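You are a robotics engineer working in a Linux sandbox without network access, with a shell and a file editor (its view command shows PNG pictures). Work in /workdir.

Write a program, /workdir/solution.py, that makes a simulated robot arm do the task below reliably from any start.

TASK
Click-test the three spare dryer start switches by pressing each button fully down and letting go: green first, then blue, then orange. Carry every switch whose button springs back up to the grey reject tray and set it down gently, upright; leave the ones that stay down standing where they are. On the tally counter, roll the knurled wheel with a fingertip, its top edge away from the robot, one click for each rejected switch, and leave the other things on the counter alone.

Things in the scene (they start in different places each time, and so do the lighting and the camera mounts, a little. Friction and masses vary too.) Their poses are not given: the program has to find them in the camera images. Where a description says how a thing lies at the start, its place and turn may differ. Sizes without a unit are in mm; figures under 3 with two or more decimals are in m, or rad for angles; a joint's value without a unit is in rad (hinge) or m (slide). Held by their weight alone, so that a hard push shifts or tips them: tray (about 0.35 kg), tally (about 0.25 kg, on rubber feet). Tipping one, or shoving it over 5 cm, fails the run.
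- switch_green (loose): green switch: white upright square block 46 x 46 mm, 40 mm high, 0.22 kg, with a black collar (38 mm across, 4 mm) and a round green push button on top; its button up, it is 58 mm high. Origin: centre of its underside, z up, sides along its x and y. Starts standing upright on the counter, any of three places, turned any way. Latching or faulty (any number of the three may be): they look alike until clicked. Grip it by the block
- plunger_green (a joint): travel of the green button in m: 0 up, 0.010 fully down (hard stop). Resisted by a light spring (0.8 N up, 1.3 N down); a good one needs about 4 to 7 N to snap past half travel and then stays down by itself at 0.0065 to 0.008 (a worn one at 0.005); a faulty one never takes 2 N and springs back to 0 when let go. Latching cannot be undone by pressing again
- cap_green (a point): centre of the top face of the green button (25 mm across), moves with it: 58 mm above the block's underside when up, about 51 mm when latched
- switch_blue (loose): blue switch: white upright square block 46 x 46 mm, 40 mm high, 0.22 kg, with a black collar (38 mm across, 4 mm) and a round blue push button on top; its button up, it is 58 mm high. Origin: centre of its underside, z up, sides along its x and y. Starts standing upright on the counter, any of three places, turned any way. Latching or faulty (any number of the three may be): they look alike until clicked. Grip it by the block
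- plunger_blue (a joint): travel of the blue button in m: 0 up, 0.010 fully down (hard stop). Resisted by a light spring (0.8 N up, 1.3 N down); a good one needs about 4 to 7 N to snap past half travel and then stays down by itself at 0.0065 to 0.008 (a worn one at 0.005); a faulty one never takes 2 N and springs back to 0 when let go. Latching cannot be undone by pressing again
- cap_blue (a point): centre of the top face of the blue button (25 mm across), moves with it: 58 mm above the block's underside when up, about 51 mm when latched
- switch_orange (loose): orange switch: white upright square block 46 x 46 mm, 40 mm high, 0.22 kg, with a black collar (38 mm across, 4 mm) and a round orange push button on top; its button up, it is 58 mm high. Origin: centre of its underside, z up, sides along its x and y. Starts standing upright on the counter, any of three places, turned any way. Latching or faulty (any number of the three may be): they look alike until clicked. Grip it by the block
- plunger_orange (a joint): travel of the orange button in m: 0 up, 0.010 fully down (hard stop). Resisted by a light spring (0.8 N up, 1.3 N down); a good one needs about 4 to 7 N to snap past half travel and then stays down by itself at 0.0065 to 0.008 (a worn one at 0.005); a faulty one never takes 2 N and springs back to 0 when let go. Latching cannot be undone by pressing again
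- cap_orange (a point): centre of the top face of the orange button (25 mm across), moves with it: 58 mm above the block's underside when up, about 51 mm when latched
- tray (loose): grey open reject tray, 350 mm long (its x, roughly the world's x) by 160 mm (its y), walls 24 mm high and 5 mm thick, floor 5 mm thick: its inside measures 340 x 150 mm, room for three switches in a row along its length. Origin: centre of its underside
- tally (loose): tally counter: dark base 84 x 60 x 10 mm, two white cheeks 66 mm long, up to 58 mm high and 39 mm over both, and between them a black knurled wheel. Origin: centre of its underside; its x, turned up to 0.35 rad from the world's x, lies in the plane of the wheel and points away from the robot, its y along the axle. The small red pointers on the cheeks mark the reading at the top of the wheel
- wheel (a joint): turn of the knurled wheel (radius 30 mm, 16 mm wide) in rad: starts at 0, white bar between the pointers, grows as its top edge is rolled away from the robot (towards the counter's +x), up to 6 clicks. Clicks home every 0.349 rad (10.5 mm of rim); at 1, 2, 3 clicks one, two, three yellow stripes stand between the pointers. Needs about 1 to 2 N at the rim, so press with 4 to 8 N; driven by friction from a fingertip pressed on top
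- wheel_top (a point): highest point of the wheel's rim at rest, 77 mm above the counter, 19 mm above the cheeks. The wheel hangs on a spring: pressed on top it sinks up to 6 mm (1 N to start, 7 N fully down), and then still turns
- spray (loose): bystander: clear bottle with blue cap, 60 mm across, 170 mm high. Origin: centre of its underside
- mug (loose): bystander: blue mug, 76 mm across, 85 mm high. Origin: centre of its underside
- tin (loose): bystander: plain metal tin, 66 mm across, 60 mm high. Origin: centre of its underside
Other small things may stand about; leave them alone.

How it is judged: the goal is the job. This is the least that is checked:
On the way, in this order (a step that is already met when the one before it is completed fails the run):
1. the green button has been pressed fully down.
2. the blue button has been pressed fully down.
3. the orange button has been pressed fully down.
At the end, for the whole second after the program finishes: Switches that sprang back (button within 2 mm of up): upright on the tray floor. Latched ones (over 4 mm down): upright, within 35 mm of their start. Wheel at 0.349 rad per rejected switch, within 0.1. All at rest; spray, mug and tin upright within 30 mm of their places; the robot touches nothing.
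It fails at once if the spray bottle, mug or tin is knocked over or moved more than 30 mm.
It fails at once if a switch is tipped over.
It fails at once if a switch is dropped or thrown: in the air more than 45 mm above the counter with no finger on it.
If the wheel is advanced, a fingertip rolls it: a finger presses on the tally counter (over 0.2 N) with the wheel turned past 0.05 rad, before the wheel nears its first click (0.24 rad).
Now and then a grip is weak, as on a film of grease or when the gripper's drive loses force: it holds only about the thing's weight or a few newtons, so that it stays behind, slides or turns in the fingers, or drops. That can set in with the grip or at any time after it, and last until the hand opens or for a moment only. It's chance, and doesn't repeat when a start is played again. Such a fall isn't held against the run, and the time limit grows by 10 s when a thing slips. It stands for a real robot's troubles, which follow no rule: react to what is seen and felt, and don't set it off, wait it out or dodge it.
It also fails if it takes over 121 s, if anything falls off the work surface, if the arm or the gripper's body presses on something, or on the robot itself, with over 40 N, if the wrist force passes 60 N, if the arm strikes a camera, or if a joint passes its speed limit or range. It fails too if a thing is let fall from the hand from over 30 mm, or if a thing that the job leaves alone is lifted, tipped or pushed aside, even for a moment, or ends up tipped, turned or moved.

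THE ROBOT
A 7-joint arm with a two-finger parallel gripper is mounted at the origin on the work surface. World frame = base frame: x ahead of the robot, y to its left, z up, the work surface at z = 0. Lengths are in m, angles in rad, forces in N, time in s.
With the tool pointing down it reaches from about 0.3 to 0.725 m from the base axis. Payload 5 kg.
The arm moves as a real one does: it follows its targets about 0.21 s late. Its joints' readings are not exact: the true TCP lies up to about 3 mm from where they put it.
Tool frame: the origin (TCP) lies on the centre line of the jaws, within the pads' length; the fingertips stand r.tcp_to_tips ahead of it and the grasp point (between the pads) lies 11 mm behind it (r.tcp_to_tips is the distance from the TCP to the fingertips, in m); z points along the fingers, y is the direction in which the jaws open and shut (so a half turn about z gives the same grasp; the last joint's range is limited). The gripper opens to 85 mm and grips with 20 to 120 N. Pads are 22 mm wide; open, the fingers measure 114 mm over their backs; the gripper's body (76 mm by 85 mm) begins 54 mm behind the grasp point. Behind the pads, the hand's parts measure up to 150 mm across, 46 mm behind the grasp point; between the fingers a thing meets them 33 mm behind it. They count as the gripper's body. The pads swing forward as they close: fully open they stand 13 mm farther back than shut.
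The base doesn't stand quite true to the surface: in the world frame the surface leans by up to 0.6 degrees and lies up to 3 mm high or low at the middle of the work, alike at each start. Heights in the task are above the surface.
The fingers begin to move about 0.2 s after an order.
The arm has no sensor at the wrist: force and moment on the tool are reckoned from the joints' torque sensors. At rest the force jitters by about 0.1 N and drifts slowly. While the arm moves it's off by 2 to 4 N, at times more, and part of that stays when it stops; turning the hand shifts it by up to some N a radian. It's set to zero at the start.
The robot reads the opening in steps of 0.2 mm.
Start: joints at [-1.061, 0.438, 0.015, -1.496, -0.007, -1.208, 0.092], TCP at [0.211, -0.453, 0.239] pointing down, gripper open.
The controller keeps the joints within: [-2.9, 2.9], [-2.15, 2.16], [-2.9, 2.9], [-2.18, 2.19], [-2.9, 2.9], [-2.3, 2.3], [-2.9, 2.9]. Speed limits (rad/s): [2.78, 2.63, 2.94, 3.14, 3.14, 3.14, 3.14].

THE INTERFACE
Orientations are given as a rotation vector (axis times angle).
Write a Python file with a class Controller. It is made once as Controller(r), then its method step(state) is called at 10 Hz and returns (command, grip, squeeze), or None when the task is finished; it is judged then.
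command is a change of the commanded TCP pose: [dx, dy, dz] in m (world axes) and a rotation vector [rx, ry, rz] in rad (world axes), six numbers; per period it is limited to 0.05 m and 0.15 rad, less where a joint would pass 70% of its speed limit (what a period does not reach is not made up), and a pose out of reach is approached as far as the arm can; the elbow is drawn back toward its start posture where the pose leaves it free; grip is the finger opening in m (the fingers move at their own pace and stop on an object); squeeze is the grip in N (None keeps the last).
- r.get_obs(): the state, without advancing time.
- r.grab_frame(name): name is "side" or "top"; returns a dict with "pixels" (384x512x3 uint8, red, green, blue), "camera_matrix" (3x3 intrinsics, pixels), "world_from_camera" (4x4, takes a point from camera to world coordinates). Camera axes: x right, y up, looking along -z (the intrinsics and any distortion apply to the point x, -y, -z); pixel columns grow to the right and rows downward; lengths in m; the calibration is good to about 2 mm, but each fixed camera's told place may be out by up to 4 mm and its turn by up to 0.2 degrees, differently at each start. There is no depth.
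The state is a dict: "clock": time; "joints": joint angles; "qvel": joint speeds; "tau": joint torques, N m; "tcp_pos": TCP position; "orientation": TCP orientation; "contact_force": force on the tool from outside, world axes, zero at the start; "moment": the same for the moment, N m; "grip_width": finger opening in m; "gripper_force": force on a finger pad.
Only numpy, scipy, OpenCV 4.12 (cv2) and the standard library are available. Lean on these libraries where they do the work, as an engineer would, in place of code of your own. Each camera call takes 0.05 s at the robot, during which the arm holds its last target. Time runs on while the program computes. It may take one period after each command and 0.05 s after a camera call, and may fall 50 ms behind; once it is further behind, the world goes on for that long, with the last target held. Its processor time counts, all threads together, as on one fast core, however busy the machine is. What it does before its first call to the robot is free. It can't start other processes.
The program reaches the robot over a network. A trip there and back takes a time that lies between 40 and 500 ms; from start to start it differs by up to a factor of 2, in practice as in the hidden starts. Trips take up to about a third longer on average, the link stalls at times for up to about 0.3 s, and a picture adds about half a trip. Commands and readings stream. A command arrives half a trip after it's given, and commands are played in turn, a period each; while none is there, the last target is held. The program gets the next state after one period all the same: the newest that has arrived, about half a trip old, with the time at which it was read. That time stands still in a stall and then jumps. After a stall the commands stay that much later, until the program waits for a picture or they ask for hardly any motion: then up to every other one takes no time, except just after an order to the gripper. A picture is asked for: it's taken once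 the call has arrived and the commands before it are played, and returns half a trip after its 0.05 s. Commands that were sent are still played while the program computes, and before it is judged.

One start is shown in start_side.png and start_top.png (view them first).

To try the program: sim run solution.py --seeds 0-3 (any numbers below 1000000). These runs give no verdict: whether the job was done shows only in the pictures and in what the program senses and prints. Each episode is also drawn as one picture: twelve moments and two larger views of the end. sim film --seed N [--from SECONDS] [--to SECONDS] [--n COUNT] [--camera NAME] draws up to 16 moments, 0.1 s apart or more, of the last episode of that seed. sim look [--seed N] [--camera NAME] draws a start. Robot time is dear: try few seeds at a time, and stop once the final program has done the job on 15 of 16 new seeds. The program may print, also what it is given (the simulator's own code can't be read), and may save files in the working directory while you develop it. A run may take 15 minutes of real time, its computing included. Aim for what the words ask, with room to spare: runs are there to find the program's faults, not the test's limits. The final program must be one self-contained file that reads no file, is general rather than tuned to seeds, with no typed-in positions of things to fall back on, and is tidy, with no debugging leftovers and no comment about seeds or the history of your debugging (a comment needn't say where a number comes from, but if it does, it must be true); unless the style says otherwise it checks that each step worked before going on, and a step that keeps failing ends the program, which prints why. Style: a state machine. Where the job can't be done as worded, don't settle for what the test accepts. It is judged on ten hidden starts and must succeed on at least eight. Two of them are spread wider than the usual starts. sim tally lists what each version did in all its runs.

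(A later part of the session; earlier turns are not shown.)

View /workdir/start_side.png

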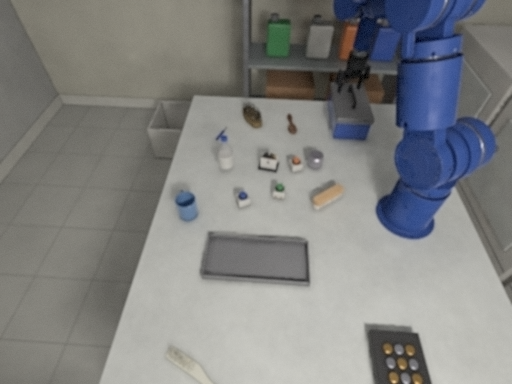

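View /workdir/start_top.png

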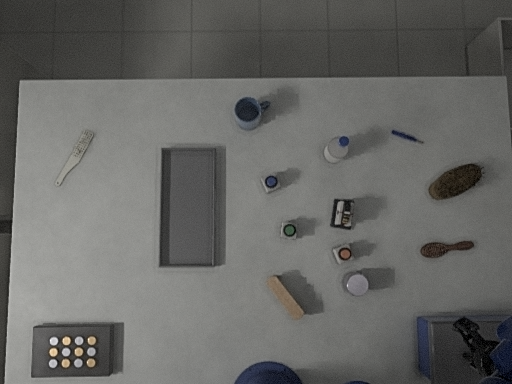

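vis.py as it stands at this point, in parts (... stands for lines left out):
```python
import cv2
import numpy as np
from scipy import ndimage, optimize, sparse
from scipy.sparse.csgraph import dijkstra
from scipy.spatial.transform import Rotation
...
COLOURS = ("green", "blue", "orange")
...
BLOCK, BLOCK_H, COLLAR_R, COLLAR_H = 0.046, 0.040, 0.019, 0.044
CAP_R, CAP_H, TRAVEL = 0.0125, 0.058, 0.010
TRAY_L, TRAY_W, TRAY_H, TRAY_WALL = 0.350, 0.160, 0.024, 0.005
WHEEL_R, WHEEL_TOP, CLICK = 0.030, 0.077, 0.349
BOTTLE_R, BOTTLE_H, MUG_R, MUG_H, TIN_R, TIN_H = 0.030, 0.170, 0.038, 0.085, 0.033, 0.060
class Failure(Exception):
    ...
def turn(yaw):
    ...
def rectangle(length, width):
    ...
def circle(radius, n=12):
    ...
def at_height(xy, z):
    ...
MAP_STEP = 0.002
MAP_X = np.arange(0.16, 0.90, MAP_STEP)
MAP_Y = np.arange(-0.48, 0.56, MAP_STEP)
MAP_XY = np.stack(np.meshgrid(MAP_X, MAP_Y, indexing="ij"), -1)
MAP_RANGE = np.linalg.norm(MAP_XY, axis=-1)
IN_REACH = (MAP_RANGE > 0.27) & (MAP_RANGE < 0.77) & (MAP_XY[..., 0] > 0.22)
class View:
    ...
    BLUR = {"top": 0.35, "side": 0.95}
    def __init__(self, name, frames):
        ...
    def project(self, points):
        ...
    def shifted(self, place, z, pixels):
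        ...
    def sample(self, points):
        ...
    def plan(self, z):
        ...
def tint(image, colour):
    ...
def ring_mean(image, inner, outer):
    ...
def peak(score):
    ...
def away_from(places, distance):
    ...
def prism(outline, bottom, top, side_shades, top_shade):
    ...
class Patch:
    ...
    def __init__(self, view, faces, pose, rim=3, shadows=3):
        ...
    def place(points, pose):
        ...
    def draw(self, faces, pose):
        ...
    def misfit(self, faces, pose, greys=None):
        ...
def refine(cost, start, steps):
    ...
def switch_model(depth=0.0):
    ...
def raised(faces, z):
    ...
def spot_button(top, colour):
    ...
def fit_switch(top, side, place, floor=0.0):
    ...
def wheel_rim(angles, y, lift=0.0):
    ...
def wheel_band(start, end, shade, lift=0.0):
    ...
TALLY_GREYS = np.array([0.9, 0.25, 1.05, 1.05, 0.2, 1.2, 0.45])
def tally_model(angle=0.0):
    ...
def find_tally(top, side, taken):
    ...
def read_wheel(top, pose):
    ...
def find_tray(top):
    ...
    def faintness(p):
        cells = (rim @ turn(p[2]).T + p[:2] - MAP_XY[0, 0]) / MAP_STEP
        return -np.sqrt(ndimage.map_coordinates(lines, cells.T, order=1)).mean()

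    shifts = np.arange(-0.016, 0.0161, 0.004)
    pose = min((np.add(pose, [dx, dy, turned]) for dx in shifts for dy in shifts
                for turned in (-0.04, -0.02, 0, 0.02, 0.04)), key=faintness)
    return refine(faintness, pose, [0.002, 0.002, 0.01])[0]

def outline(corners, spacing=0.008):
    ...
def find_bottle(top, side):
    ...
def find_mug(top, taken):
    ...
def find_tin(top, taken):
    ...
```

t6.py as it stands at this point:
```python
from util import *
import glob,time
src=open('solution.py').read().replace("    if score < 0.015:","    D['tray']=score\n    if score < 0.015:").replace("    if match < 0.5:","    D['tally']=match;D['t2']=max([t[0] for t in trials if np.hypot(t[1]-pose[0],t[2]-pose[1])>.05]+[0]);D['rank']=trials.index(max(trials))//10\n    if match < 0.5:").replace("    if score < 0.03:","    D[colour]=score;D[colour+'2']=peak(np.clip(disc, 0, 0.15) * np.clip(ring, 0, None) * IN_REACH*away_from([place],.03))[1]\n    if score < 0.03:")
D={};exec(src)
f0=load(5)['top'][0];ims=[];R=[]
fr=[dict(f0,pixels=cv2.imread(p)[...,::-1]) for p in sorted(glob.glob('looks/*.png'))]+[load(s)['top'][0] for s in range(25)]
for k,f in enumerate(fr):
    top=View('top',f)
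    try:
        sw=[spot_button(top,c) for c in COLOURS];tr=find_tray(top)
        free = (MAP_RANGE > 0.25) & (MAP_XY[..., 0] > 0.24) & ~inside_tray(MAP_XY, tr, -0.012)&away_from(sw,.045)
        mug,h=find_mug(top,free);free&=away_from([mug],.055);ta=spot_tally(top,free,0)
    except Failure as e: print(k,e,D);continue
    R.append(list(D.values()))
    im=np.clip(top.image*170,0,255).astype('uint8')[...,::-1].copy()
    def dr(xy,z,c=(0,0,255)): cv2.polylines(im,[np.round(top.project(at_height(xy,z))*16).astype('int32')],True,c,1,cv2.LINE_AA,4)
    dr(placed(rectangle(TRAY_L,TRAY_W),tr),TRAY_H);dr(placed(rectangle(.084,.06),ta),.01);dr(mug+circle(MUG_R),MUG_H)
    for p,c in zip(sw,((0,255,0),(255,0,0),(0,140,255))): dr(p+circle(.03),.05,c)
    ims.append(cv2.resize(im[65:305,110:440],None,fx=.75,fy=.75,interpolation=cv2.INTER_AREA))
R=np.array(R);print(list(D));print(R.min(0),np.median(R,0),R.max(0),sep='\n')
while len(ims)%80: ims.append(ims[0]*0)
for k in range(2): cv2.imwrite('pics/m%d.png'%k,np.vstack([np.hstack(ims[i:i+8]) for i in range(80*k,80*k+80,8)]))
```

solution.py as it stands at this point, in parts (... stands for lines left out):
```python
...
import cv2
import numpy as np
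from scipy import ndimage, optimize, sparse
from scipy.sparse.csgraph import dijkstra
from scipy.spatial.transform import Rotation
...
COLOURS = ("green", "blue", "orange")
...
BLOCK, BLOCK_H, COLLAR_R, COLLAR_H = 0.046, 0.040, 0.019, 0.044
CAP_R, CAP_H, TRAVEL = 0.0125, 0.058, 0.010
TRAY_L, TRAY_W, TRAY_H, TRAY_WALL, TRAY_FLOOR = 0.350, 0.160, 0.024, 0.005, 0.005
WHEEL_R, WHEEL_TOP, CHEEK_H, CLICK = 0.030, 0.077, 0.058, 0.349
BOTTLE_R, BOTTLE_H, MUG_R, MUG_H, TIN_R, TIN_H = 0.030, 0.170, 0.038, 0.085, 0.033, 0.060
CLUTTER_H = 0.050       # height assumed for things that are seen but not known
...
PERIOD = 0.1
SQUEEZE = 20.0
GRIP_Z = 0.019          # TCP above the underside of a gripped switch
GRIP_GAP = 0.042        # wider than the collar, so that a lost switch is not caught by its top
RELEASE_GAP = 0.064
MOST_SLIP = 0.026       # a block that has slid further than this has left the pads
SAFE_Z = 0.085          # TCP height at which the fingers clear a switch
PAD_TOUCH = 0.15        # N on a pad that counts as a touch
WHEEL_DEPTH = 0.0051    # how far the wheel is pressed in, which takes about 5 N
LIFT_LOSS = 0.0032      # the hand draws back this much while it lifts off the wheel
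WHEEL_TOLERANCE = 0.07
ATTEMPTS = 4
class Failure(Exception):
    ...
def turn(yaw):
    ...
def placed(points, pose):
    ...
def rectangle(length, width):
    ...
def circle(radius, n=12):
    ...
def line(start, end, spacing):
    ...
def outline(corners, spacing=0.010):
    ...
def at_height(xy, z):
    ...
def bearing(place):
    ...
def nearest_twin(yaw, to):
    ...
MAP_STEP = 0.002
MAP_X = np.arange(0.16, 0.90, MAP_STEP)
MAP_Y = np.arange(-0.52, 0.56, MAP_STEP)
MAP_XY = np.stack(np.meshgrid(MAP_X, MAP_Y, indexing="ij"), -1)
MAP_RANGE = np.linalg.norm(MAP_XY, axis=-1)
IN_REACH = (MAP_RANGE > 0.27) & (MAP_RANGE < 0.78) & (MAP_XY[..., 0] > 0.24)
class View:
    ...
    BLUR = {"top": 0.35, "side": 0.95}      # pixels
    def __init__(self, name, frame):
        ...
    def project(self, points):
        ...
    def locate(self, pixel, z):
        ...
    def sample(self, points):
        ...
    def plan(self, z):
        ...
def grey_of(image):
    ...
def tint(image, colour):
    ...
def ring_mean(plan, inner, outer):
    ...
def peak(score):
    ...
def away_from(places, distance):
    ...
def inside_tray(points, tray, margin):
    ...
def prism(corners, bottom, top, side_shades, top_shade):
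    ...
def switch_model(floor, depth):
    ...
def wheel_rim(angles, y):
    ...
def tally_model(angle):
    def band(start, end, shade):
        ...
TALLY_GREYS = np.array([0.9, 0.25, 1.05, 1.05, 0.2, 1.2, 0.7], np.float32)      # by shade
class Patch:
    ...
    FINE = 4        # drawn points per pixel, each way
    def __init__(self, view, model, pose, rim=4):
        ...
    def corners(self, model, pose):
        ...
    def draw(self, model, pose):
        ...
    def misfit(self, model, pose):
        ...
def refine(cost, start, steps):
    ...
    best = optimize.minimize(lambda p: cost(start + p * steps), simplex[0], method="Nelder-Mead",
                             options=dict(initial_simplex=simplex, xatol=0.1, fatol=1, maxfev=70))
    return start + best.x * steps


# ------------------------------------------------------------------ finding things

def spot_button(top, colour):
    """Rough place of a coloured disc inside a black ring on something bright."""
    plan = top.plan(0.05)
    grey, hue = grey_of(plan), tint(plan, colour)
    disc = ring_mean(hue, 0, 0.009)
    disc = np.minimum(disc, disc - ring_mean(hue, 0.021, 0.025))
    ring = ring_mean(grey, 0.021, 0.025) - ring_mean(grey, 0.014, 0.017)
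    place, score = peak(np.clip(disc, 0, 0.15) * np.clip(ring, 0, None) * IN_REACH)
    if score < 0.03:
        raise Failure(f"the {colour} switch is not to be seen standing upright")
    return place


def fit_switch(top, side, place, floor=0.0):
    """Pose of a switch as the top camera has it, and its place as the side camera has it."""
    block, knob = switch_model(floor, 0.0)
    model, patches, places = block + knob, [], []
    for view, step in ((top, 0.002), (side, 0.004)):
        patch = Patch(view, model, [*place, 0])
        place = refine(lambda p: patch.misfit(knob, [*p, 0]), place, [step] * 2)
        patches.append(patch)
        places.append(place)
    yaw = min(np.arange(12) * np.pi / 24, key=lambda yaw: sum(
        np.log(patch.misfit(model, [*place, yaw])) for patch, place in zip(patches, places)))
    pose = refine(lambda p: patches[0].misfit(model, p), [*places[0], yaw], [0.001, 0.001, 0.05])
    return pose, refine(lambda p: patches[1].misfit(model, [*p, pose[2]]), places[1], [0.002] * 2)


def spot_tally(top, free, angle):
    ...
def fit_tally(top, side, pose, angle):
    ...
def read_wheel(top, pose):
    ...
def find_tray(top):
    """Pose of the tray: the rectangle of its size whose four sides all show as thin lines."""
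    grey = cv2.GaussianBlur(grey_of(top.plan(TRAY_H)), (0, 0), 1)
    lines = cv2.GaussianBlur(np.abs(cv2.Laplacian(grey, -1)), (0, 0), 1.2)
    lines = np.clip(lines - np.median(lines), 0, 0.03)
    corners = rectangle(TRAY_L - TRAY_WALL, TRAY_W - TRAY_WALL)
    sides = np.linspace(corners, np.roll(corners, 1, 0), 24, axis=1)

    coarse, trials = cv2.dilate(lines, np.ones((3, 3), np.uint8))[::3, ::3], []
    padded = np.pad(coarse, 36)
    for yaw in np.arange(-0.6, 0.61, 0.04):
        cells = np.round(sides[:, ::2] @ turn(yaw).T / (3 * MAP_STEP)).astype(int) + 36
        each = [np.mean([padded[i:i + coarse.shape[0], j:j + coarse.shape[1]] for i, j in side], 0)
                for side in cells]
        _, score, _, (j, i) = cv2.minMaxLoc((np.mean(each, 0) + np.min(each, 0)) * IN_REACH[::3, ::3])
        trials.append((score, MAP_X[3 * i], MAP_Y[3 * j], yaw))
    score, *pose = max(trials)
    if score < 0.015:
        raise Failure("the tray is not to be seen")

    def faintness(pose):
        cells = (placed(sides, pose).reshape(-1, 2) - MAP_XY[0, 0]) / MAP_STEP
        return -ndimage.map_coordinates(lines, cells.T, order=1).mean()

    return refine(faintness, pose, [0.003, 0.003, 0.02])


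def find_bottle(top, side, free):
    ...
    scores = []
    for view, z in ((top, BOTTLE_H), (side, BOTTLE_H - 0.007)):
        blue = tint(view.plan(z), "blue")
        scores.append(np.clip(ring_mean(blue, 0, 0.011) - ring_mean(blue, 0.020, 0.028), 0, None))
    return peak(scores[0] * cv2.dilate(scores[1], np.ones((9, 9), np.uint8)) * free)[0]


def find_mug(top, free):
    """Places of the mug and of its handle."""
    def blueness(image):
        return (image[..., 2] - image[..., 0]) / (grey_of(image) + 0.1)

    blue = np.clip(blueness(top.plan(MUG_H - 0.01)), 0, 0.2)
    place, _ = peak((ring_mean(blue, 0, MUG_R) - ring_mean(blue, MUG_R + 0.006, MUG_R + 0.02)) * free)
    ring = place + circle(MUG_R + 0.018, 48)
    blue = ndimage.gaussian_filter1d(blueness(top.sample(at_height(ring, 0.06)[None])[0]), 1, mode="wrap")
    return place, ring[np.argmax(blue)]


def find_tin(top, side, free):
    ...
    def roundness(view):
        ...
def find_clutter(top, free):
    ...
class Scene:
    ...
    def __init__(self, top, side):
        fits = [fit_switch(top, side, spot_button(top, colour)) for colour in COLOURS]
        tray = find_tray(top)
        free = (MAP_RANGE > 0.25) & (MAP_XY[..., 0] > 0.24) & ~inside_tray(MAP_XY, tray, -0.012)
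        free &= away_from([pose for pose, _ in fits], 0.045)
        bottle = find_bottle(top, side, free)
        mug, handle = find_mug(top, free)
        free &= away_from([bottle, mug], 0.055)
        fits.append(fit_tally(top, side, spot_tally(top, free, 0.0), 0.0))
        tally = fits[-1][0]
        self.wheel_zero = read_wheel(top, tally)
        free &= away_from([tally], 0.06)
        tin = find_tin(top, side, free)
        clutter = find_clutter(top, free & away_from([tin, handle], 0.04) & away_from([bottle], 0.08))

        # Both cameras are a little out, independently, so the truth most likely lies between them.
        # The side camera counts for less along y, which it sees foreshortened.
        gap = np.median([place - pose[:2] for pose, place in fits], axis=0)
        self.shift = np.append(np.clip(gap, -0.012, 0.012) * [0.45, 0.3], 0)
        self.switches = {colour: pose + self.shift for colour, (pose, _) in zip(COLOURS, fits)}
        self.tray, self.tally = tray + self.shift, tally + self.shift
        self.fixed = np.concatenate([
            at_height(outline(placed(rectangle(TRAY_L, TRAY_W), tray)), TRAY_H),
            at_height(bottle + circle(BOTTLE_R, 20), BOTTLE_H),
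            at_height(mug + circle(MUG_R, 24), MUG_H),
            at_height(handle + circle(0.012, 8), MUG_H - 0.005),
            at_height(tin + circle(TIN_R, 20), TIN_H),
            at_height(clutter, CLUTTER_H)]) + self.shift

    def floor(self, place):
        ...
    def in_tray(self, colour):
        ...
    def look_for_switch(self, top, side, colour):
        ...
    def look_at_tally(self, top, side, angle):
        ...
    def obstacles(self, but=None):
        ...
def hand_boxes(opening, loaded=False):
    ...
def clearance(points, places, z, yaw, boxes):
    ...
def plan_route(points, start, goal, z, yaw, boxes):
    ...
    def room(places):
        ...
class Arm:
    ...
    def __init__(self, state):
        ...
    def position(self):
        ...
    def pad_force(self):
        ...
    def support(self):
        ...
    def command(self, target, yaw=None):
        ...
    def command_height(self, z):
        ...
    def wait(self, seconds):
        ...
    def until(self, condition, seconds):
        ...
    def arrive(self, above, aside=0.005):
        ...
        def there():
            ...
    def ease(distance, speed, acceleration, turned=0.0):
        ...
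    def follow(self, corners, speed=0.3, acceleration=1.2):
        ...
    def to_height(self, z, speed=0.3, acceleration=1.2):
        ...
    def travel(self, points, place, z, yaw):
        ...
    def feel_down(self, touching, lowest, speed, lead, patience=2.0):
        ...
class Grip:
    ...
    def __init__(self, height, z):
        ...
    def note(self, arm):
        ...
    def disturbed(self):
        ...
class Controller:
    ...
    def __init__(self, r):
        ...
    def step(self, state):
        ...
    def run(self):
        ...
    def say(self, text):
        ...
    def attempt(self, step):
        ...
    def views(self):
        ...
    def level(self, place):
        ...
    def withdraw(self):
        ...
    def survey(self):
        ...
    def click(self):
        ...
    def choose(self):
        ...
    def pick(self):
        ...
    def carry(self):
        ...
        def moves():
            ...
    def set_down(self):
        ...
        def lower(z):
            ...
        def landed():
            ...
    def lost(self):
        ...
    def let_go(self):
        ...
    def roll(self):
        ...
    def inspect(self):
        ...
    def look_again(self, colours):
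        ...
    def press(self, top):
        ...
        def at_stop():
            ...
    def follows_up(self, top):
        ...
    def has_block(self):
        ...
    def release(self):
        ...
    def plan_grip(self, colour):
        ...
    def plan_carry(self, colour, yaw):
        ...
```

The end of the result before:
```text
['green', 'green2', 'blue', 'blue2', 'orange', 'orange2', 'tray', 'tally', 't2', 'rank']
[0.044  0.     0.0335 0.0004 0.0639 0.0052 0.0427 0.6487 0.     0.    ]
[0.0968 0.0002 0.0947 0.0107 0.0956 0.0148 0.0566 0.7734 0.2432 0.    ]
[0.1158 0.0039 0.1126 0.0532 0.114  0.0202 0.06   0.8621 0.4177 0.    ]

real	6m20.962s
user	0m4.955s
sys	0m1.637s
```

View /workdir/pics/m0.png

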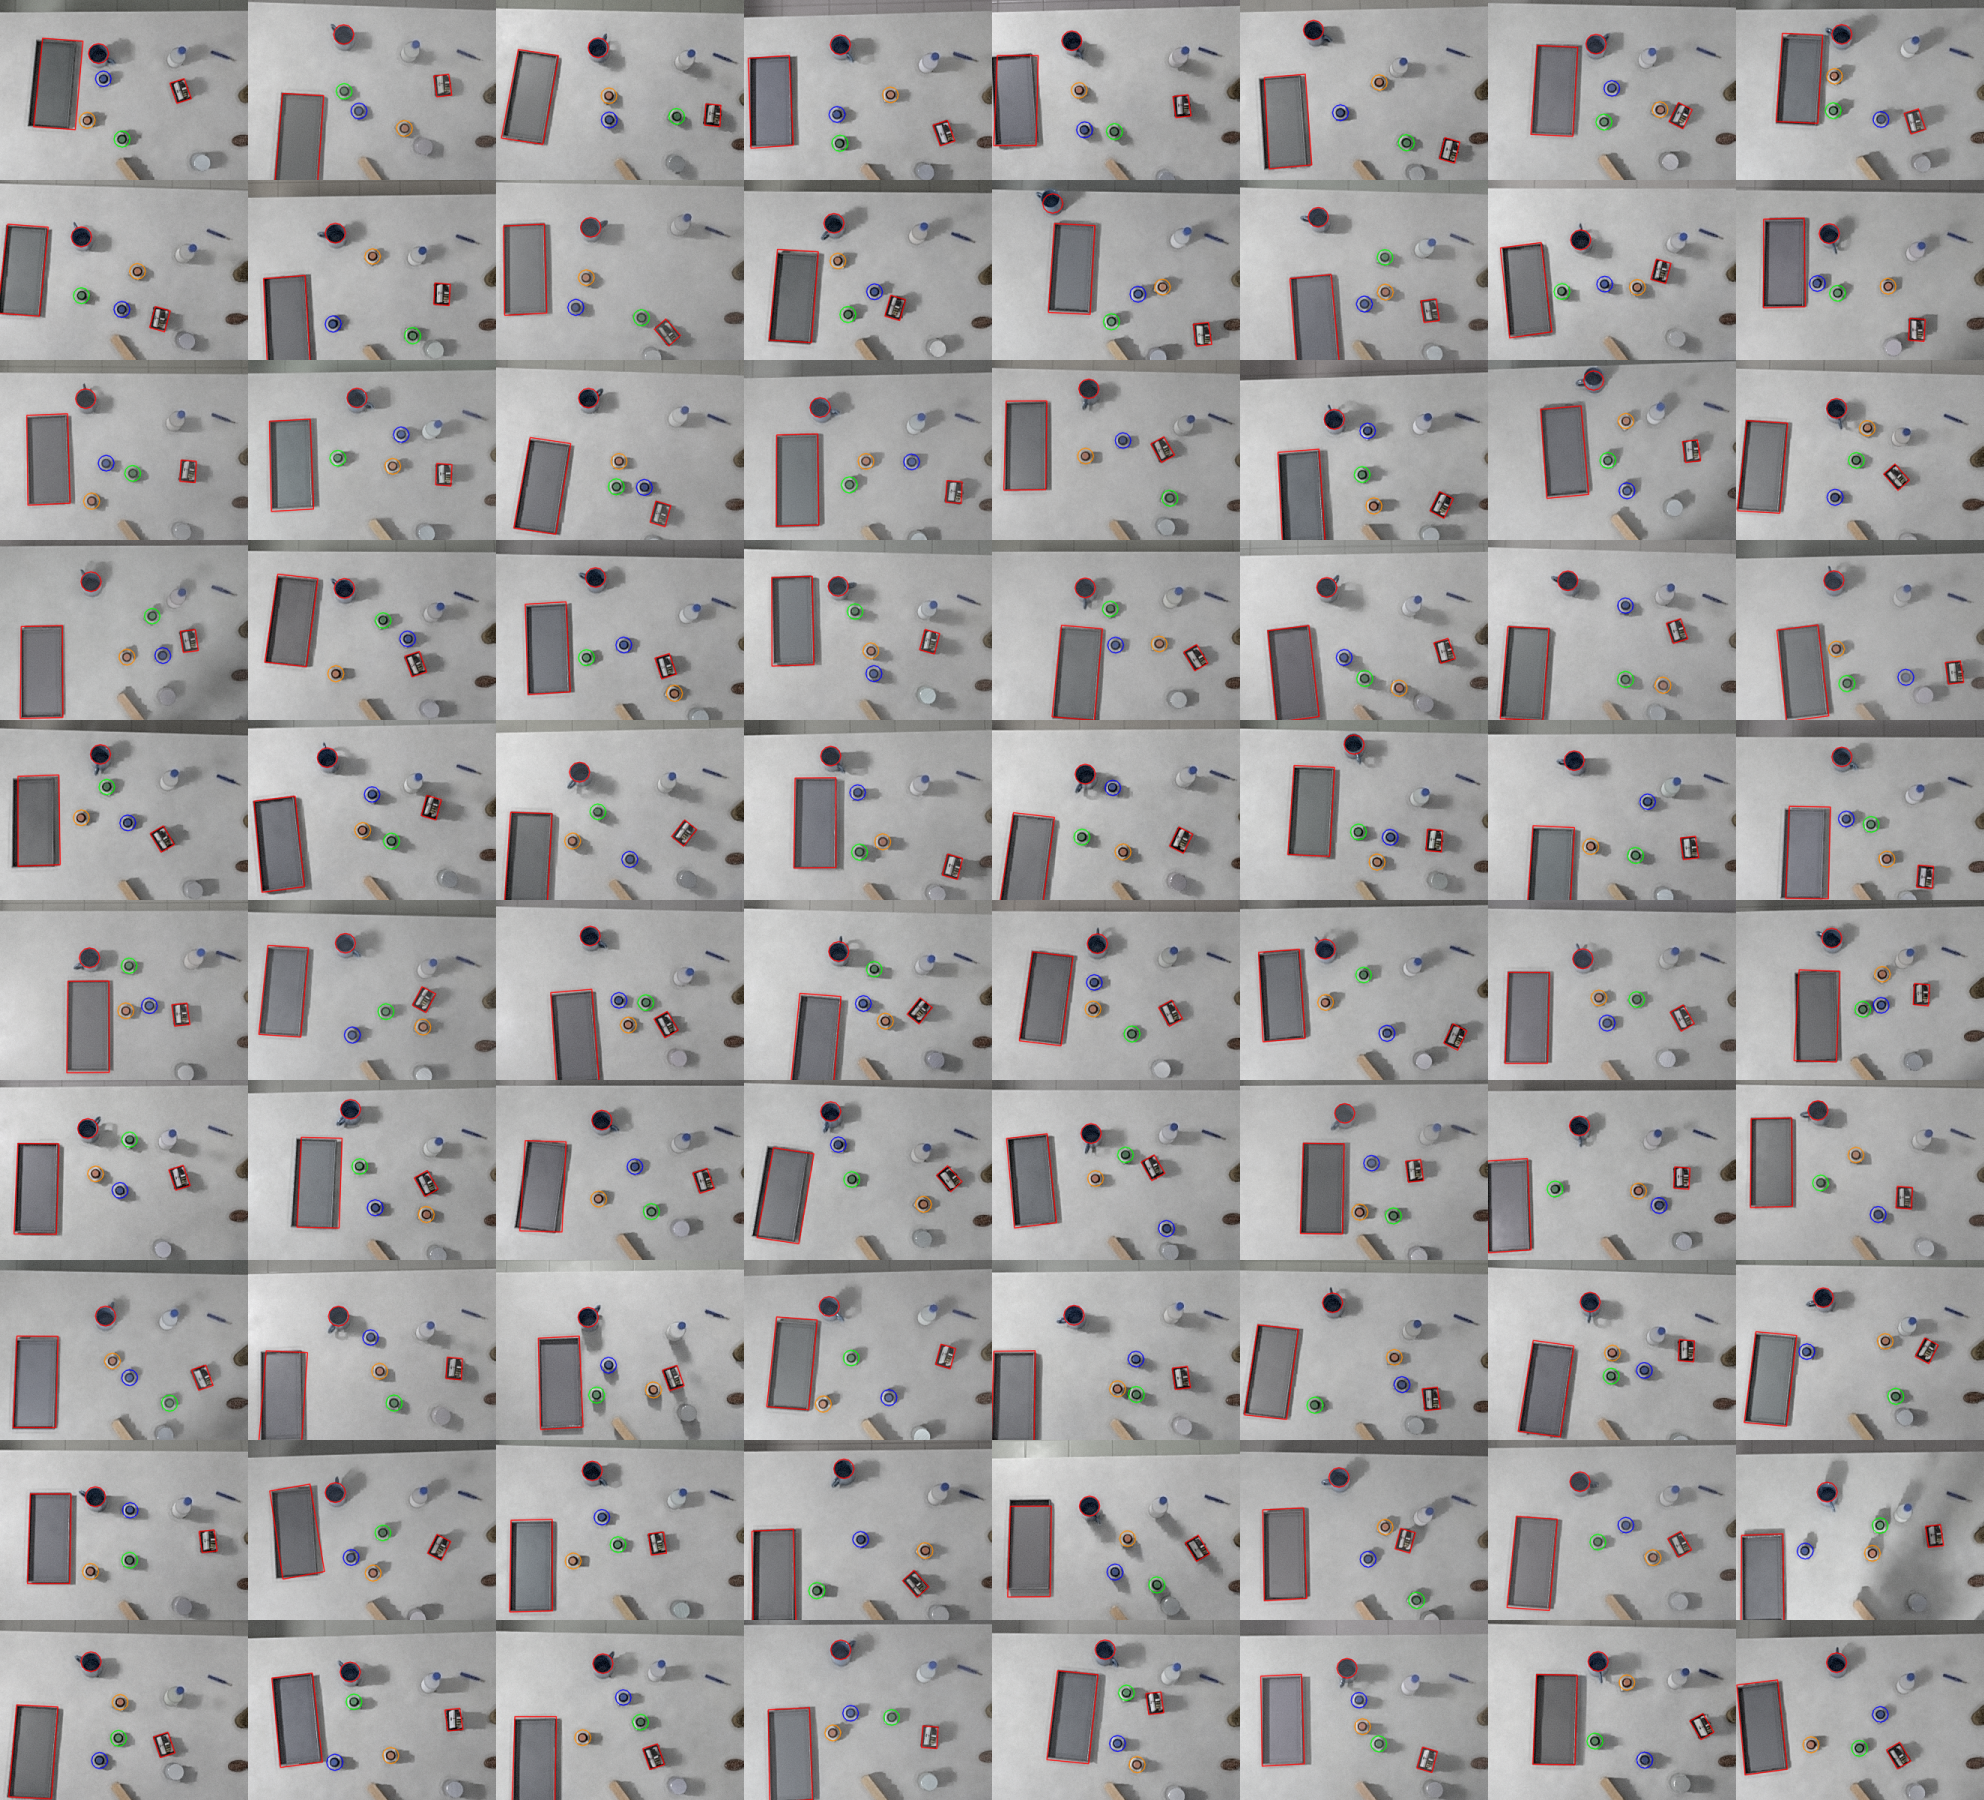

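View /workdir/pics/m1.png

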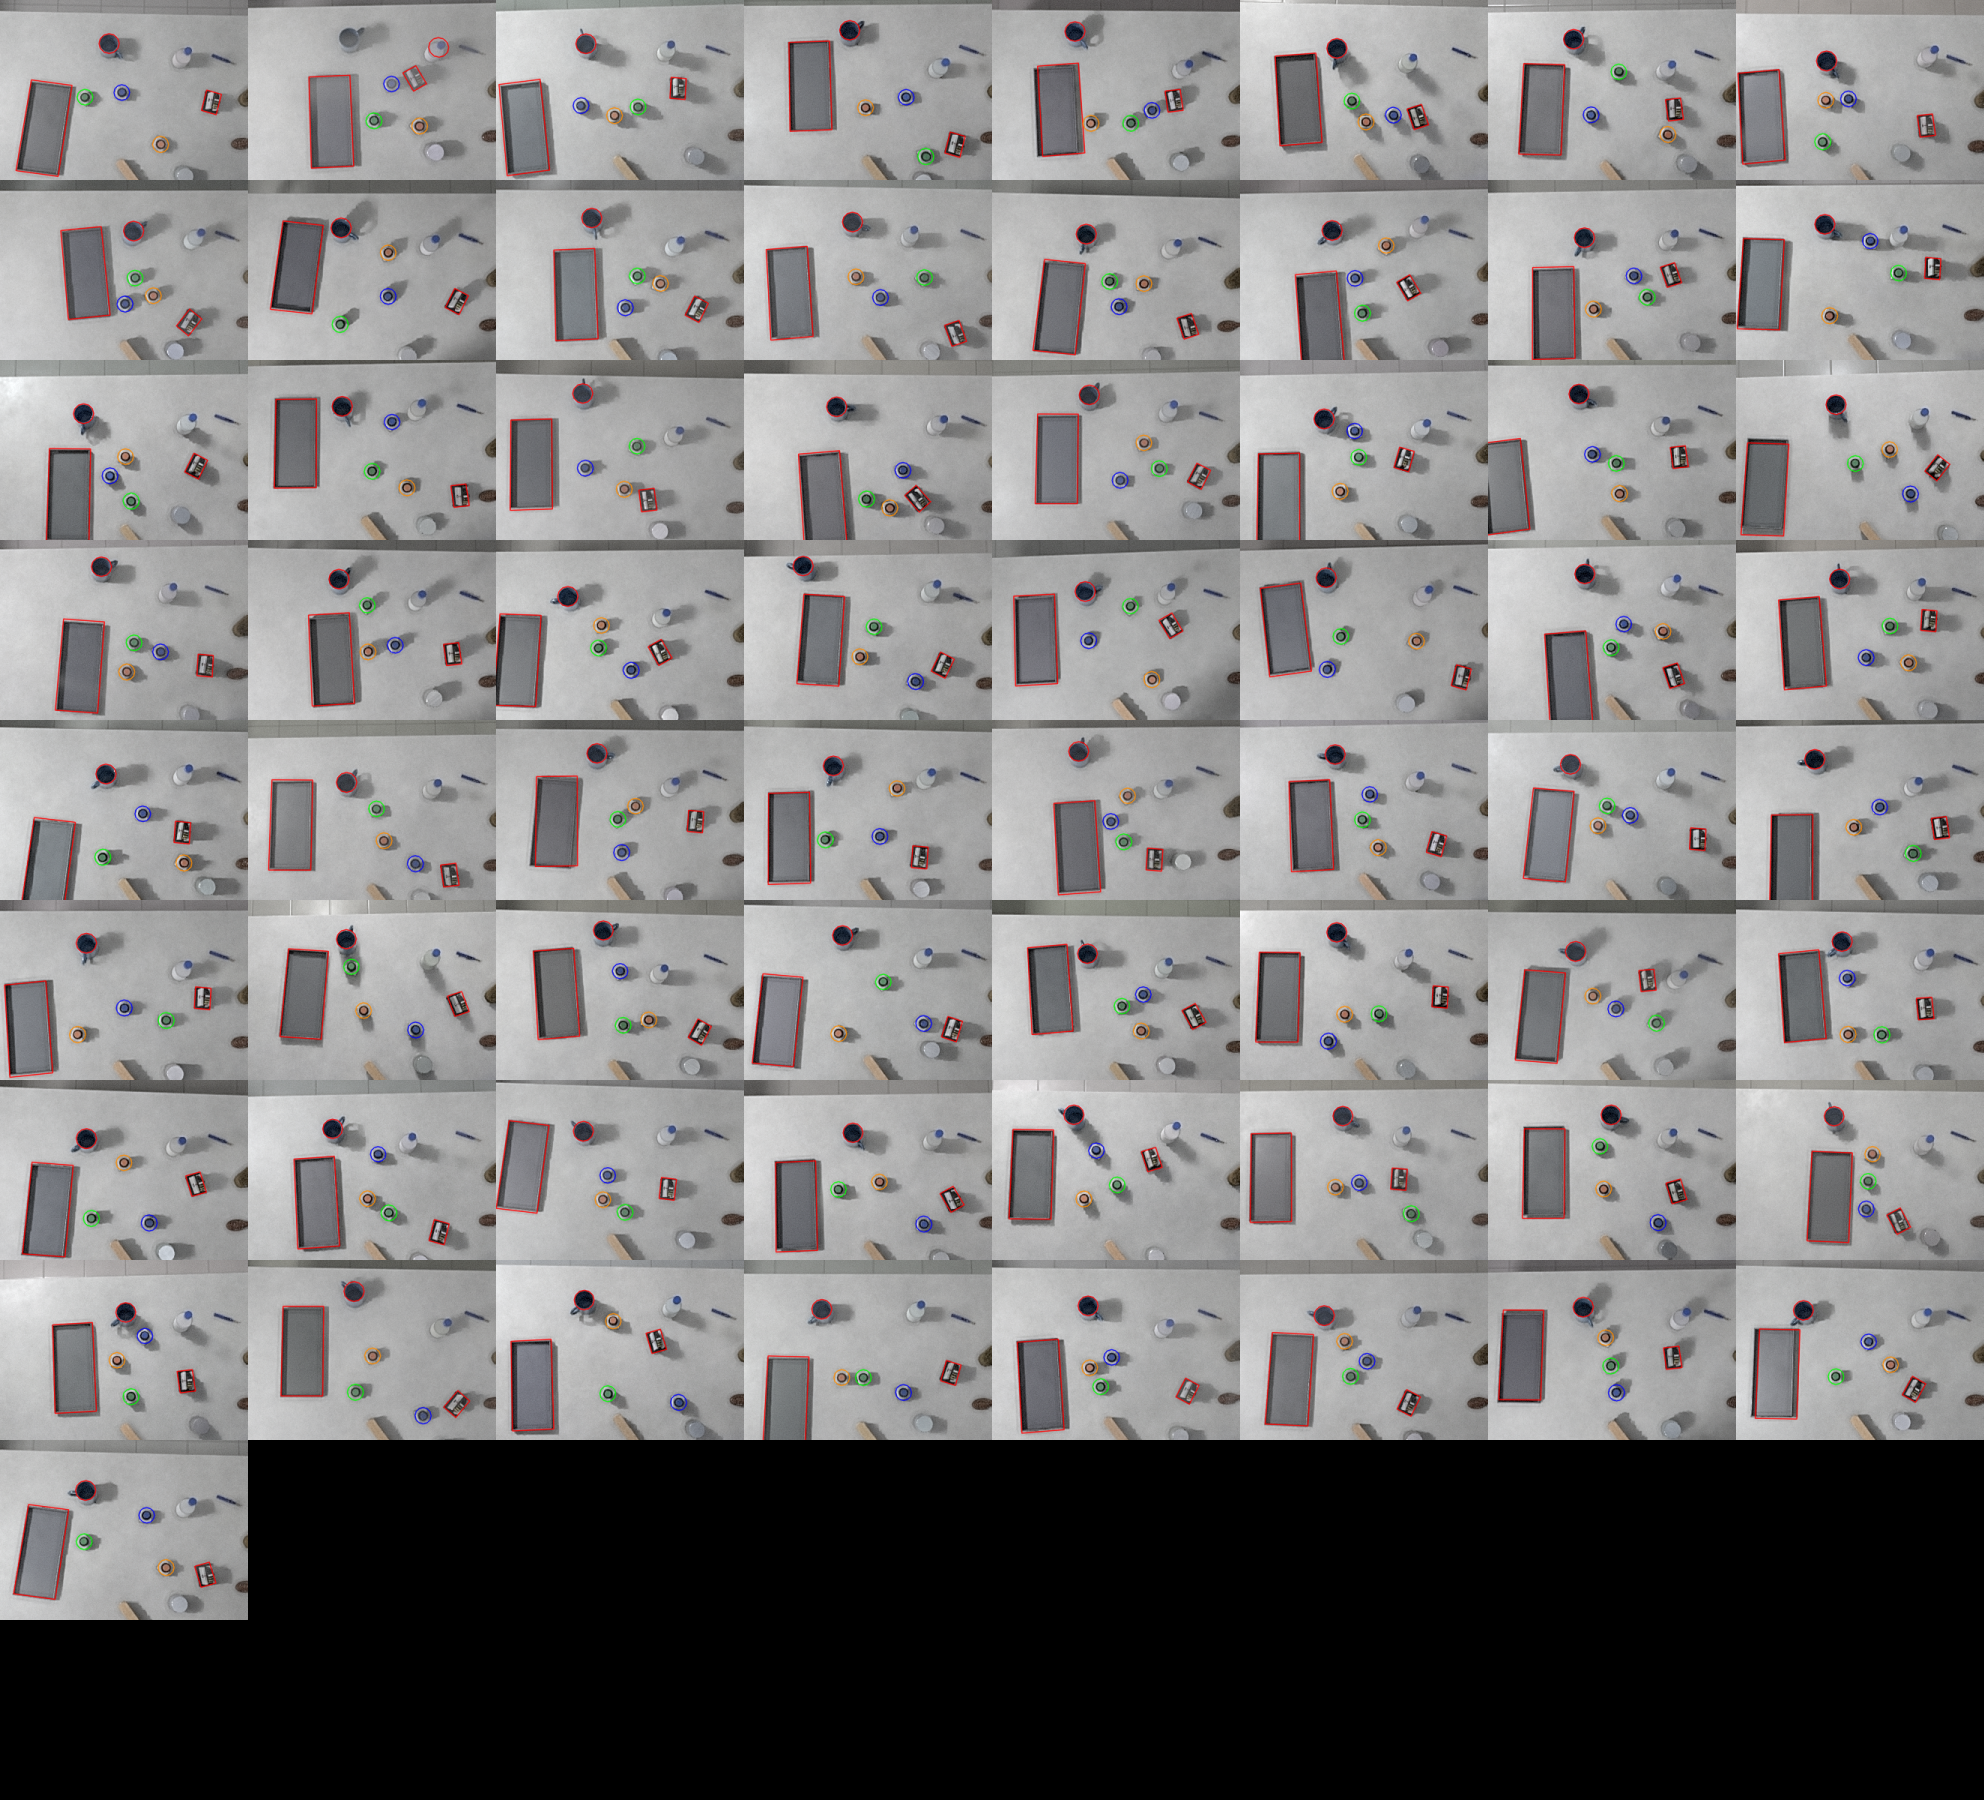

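```bash
cd /workdir; python3 - <<'E'
s=open('solution.py').read()
def rep(a,b):
    global s
    assert s.count(a)==1,a
    s=s.replace(a,b)
def sec(a,b,new):
    i=s.index(a);rep(s[i:s.index(b,i)],new)
sec('def spot_button','def fit_switch','''def spot_button(top, colour):
    """Rough place of a coloured disc inside a dark ring on something bright."""
    plan = top.plan(0.05)
    grey, hue = grey_of(plan), tint(plan, colour)
    disc = ring_mean(hue, 0, 0.009)
    disc = np.minimum(disc, disc - ring_mean(hue, 0.021, 0.025))
    collar = ring_mean(grey, 0.014, 0.017)
    ring = np.minimum(ring_mean(grey, 0.021, 0.025) - collar, 4 * (ring_mean(grey, 0, 0.009) - collar))
    place, score = peak(np.clip(disc, 0, 0.15) * np.clip(ring, 0, None) * IN_REACH)
    if score < 0.015:
        raise Failure(f"the {colour} switch is not to be seen standing upright")
    return place


''')
rep("    lines = np.clip(lines - np.median(lines), 0, 0.03)\n","")
rep("    coarse, trials = cv2.dilate(lines, np.ones((3, 3), np.uint8))[::3, ::3], []\n    padded = np.pad(coarse, 36)\n","    coarse = cv2.dilate(np.clip(lines - np.median(lines), 0, 0.03), np.ones((3, 3), np.uint8))[::3, ::3]\n    padded, trials = np.pad(coarse, 36), []\n")
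rep("""    if score < 0.015:
        raise Failure("the tray""","""    if score < 0.02:
        raise Failure("the tray""")
rep('''        return -ndimage.map_coordinates(lines, cells.T, order=1).mean()

    return refine(faintness, pose, [0.003, 0.003, 0.02])
''','''        return -np.sqrt(ndimage.map_coordinates(lines, cells.T, order=1)).mean()

    shifts = np.arange(-0.020, 0.021, 0.004)
    pose = min((np.add(pose, [dx, dy, turned]) for dx in shifts for dy in shifts
                for turned in np.arange(-0.06, 0.07, 0.02)), key=faintness)
    return refine(faintness, pose, [0.002, 0.002, 0.01])
''')
sec('def find_mug','    ring = place + circle(MUG_R','''def find_mug(top, side, free):
    """Places of the mug, a big blue disc in both views, and of its handle."""
    def blueness(image):
        return (image[..., 2] - image[..., 0]) / (grey_of(image) + 0.1)

    above, aside = (np.clip(blueness(view.plan(MUG_H - 0.01)), 0, 0.2) for view in (top, side))
    disc = ring_mean(above, 0, MUG_R) - ring_mean(above, MUG_R + 0.006, MUG_R + 0.02)
    place, _ = peak(disc * np.minimum(ring_mean(aside, 0, MUG_R), 0.12) * free)
''')
rep("find_mug(top, free)\n","find_mug(top, side, free & away_from([bottle], 0.07))\n")
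open('solution.py','w').write(s)
t=open('t6.py').read()
t=t.replace('"    if score < 0.015:","    D[\'tray\']=score\\n    if score < 0.015:"','"    if score < 0.02:","    D[\'tray\']=score\\n    if score < 0.02:"').replace('0.03:','0.015:').replace("mug,h=find_mug(top,free);free&=away_from([mug],.055);","mug=np.zeros(2);")
open('t6.py','w').write(t)
E
OMP_NUM_THREADS=1 python3 t6.py; OMP_NUM_THREADS=1 python3 t4.py 0 1 3 6 10 13 15 17 20 21 22 23 24 16 9 7 | grep -v '^ '
```

View /workdir/pics/m.png

```text
['green', 'green2', 'blue', 'blue2', 'orange', 'orange2', 'tray', 'tally', 't2', 'rank']
[0.044  0.     0.0335 0.0004 0.0639 0.0023 0.0427 0.6487 0.     0.    ]
[0.0968 0.0001 0.0947 0.0036 0.0956 0.0063 0.0566 0.7734 0.3484 0.    ]
[0.1158 0.0039 0.1126 0.0088 0.114  0.0132 0.06   0.8621 0.4177 0.    ]
0 1.34 [-0.0019 -0.0011  0.    ] -0.0 240
1 1.32 [ 0.     -0.0013  0.    ] 0.01 246
3 1.31 [-0.0006 -0.0007  0.    ] 0.0 235
6 1.30 [0.0012 0.0002 0.    ] -0.01 209
10 1.29 [-0.0002  0.0004  0.    ] 0.0 238
13 1.32 [-0.0026 -0.0006  0.    ] -0.0 220
15 1.32 [-0.0016  0.0003  0.    ] 0.0 178
17 1.33 [ 0.0024 -0.0027  0.    ] 0.0 209
20 1.30 [ 0.0017 -0.0009  0.    ] -0.01 207
21 1.32 [-0.003  -0.0004  0.    ] -0.01 244
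22 1.30 [-0.      0.0001  0.    ] -0.01 218
23 1.32 [-0.0001 -0.0002  0.    ] -0.0 264
24 1.35 [ 0.0023 -0.0036  0.    ] -0.01 240
16 1.34 [ 0.0023 -0.0005  0.    ] 0.01 230
9 1.35 [-0.0017  0.0017  0.    ] 0.0 242
7 1.32 [ 0.0013 -0.0003  0.    ] -0.01 237
```

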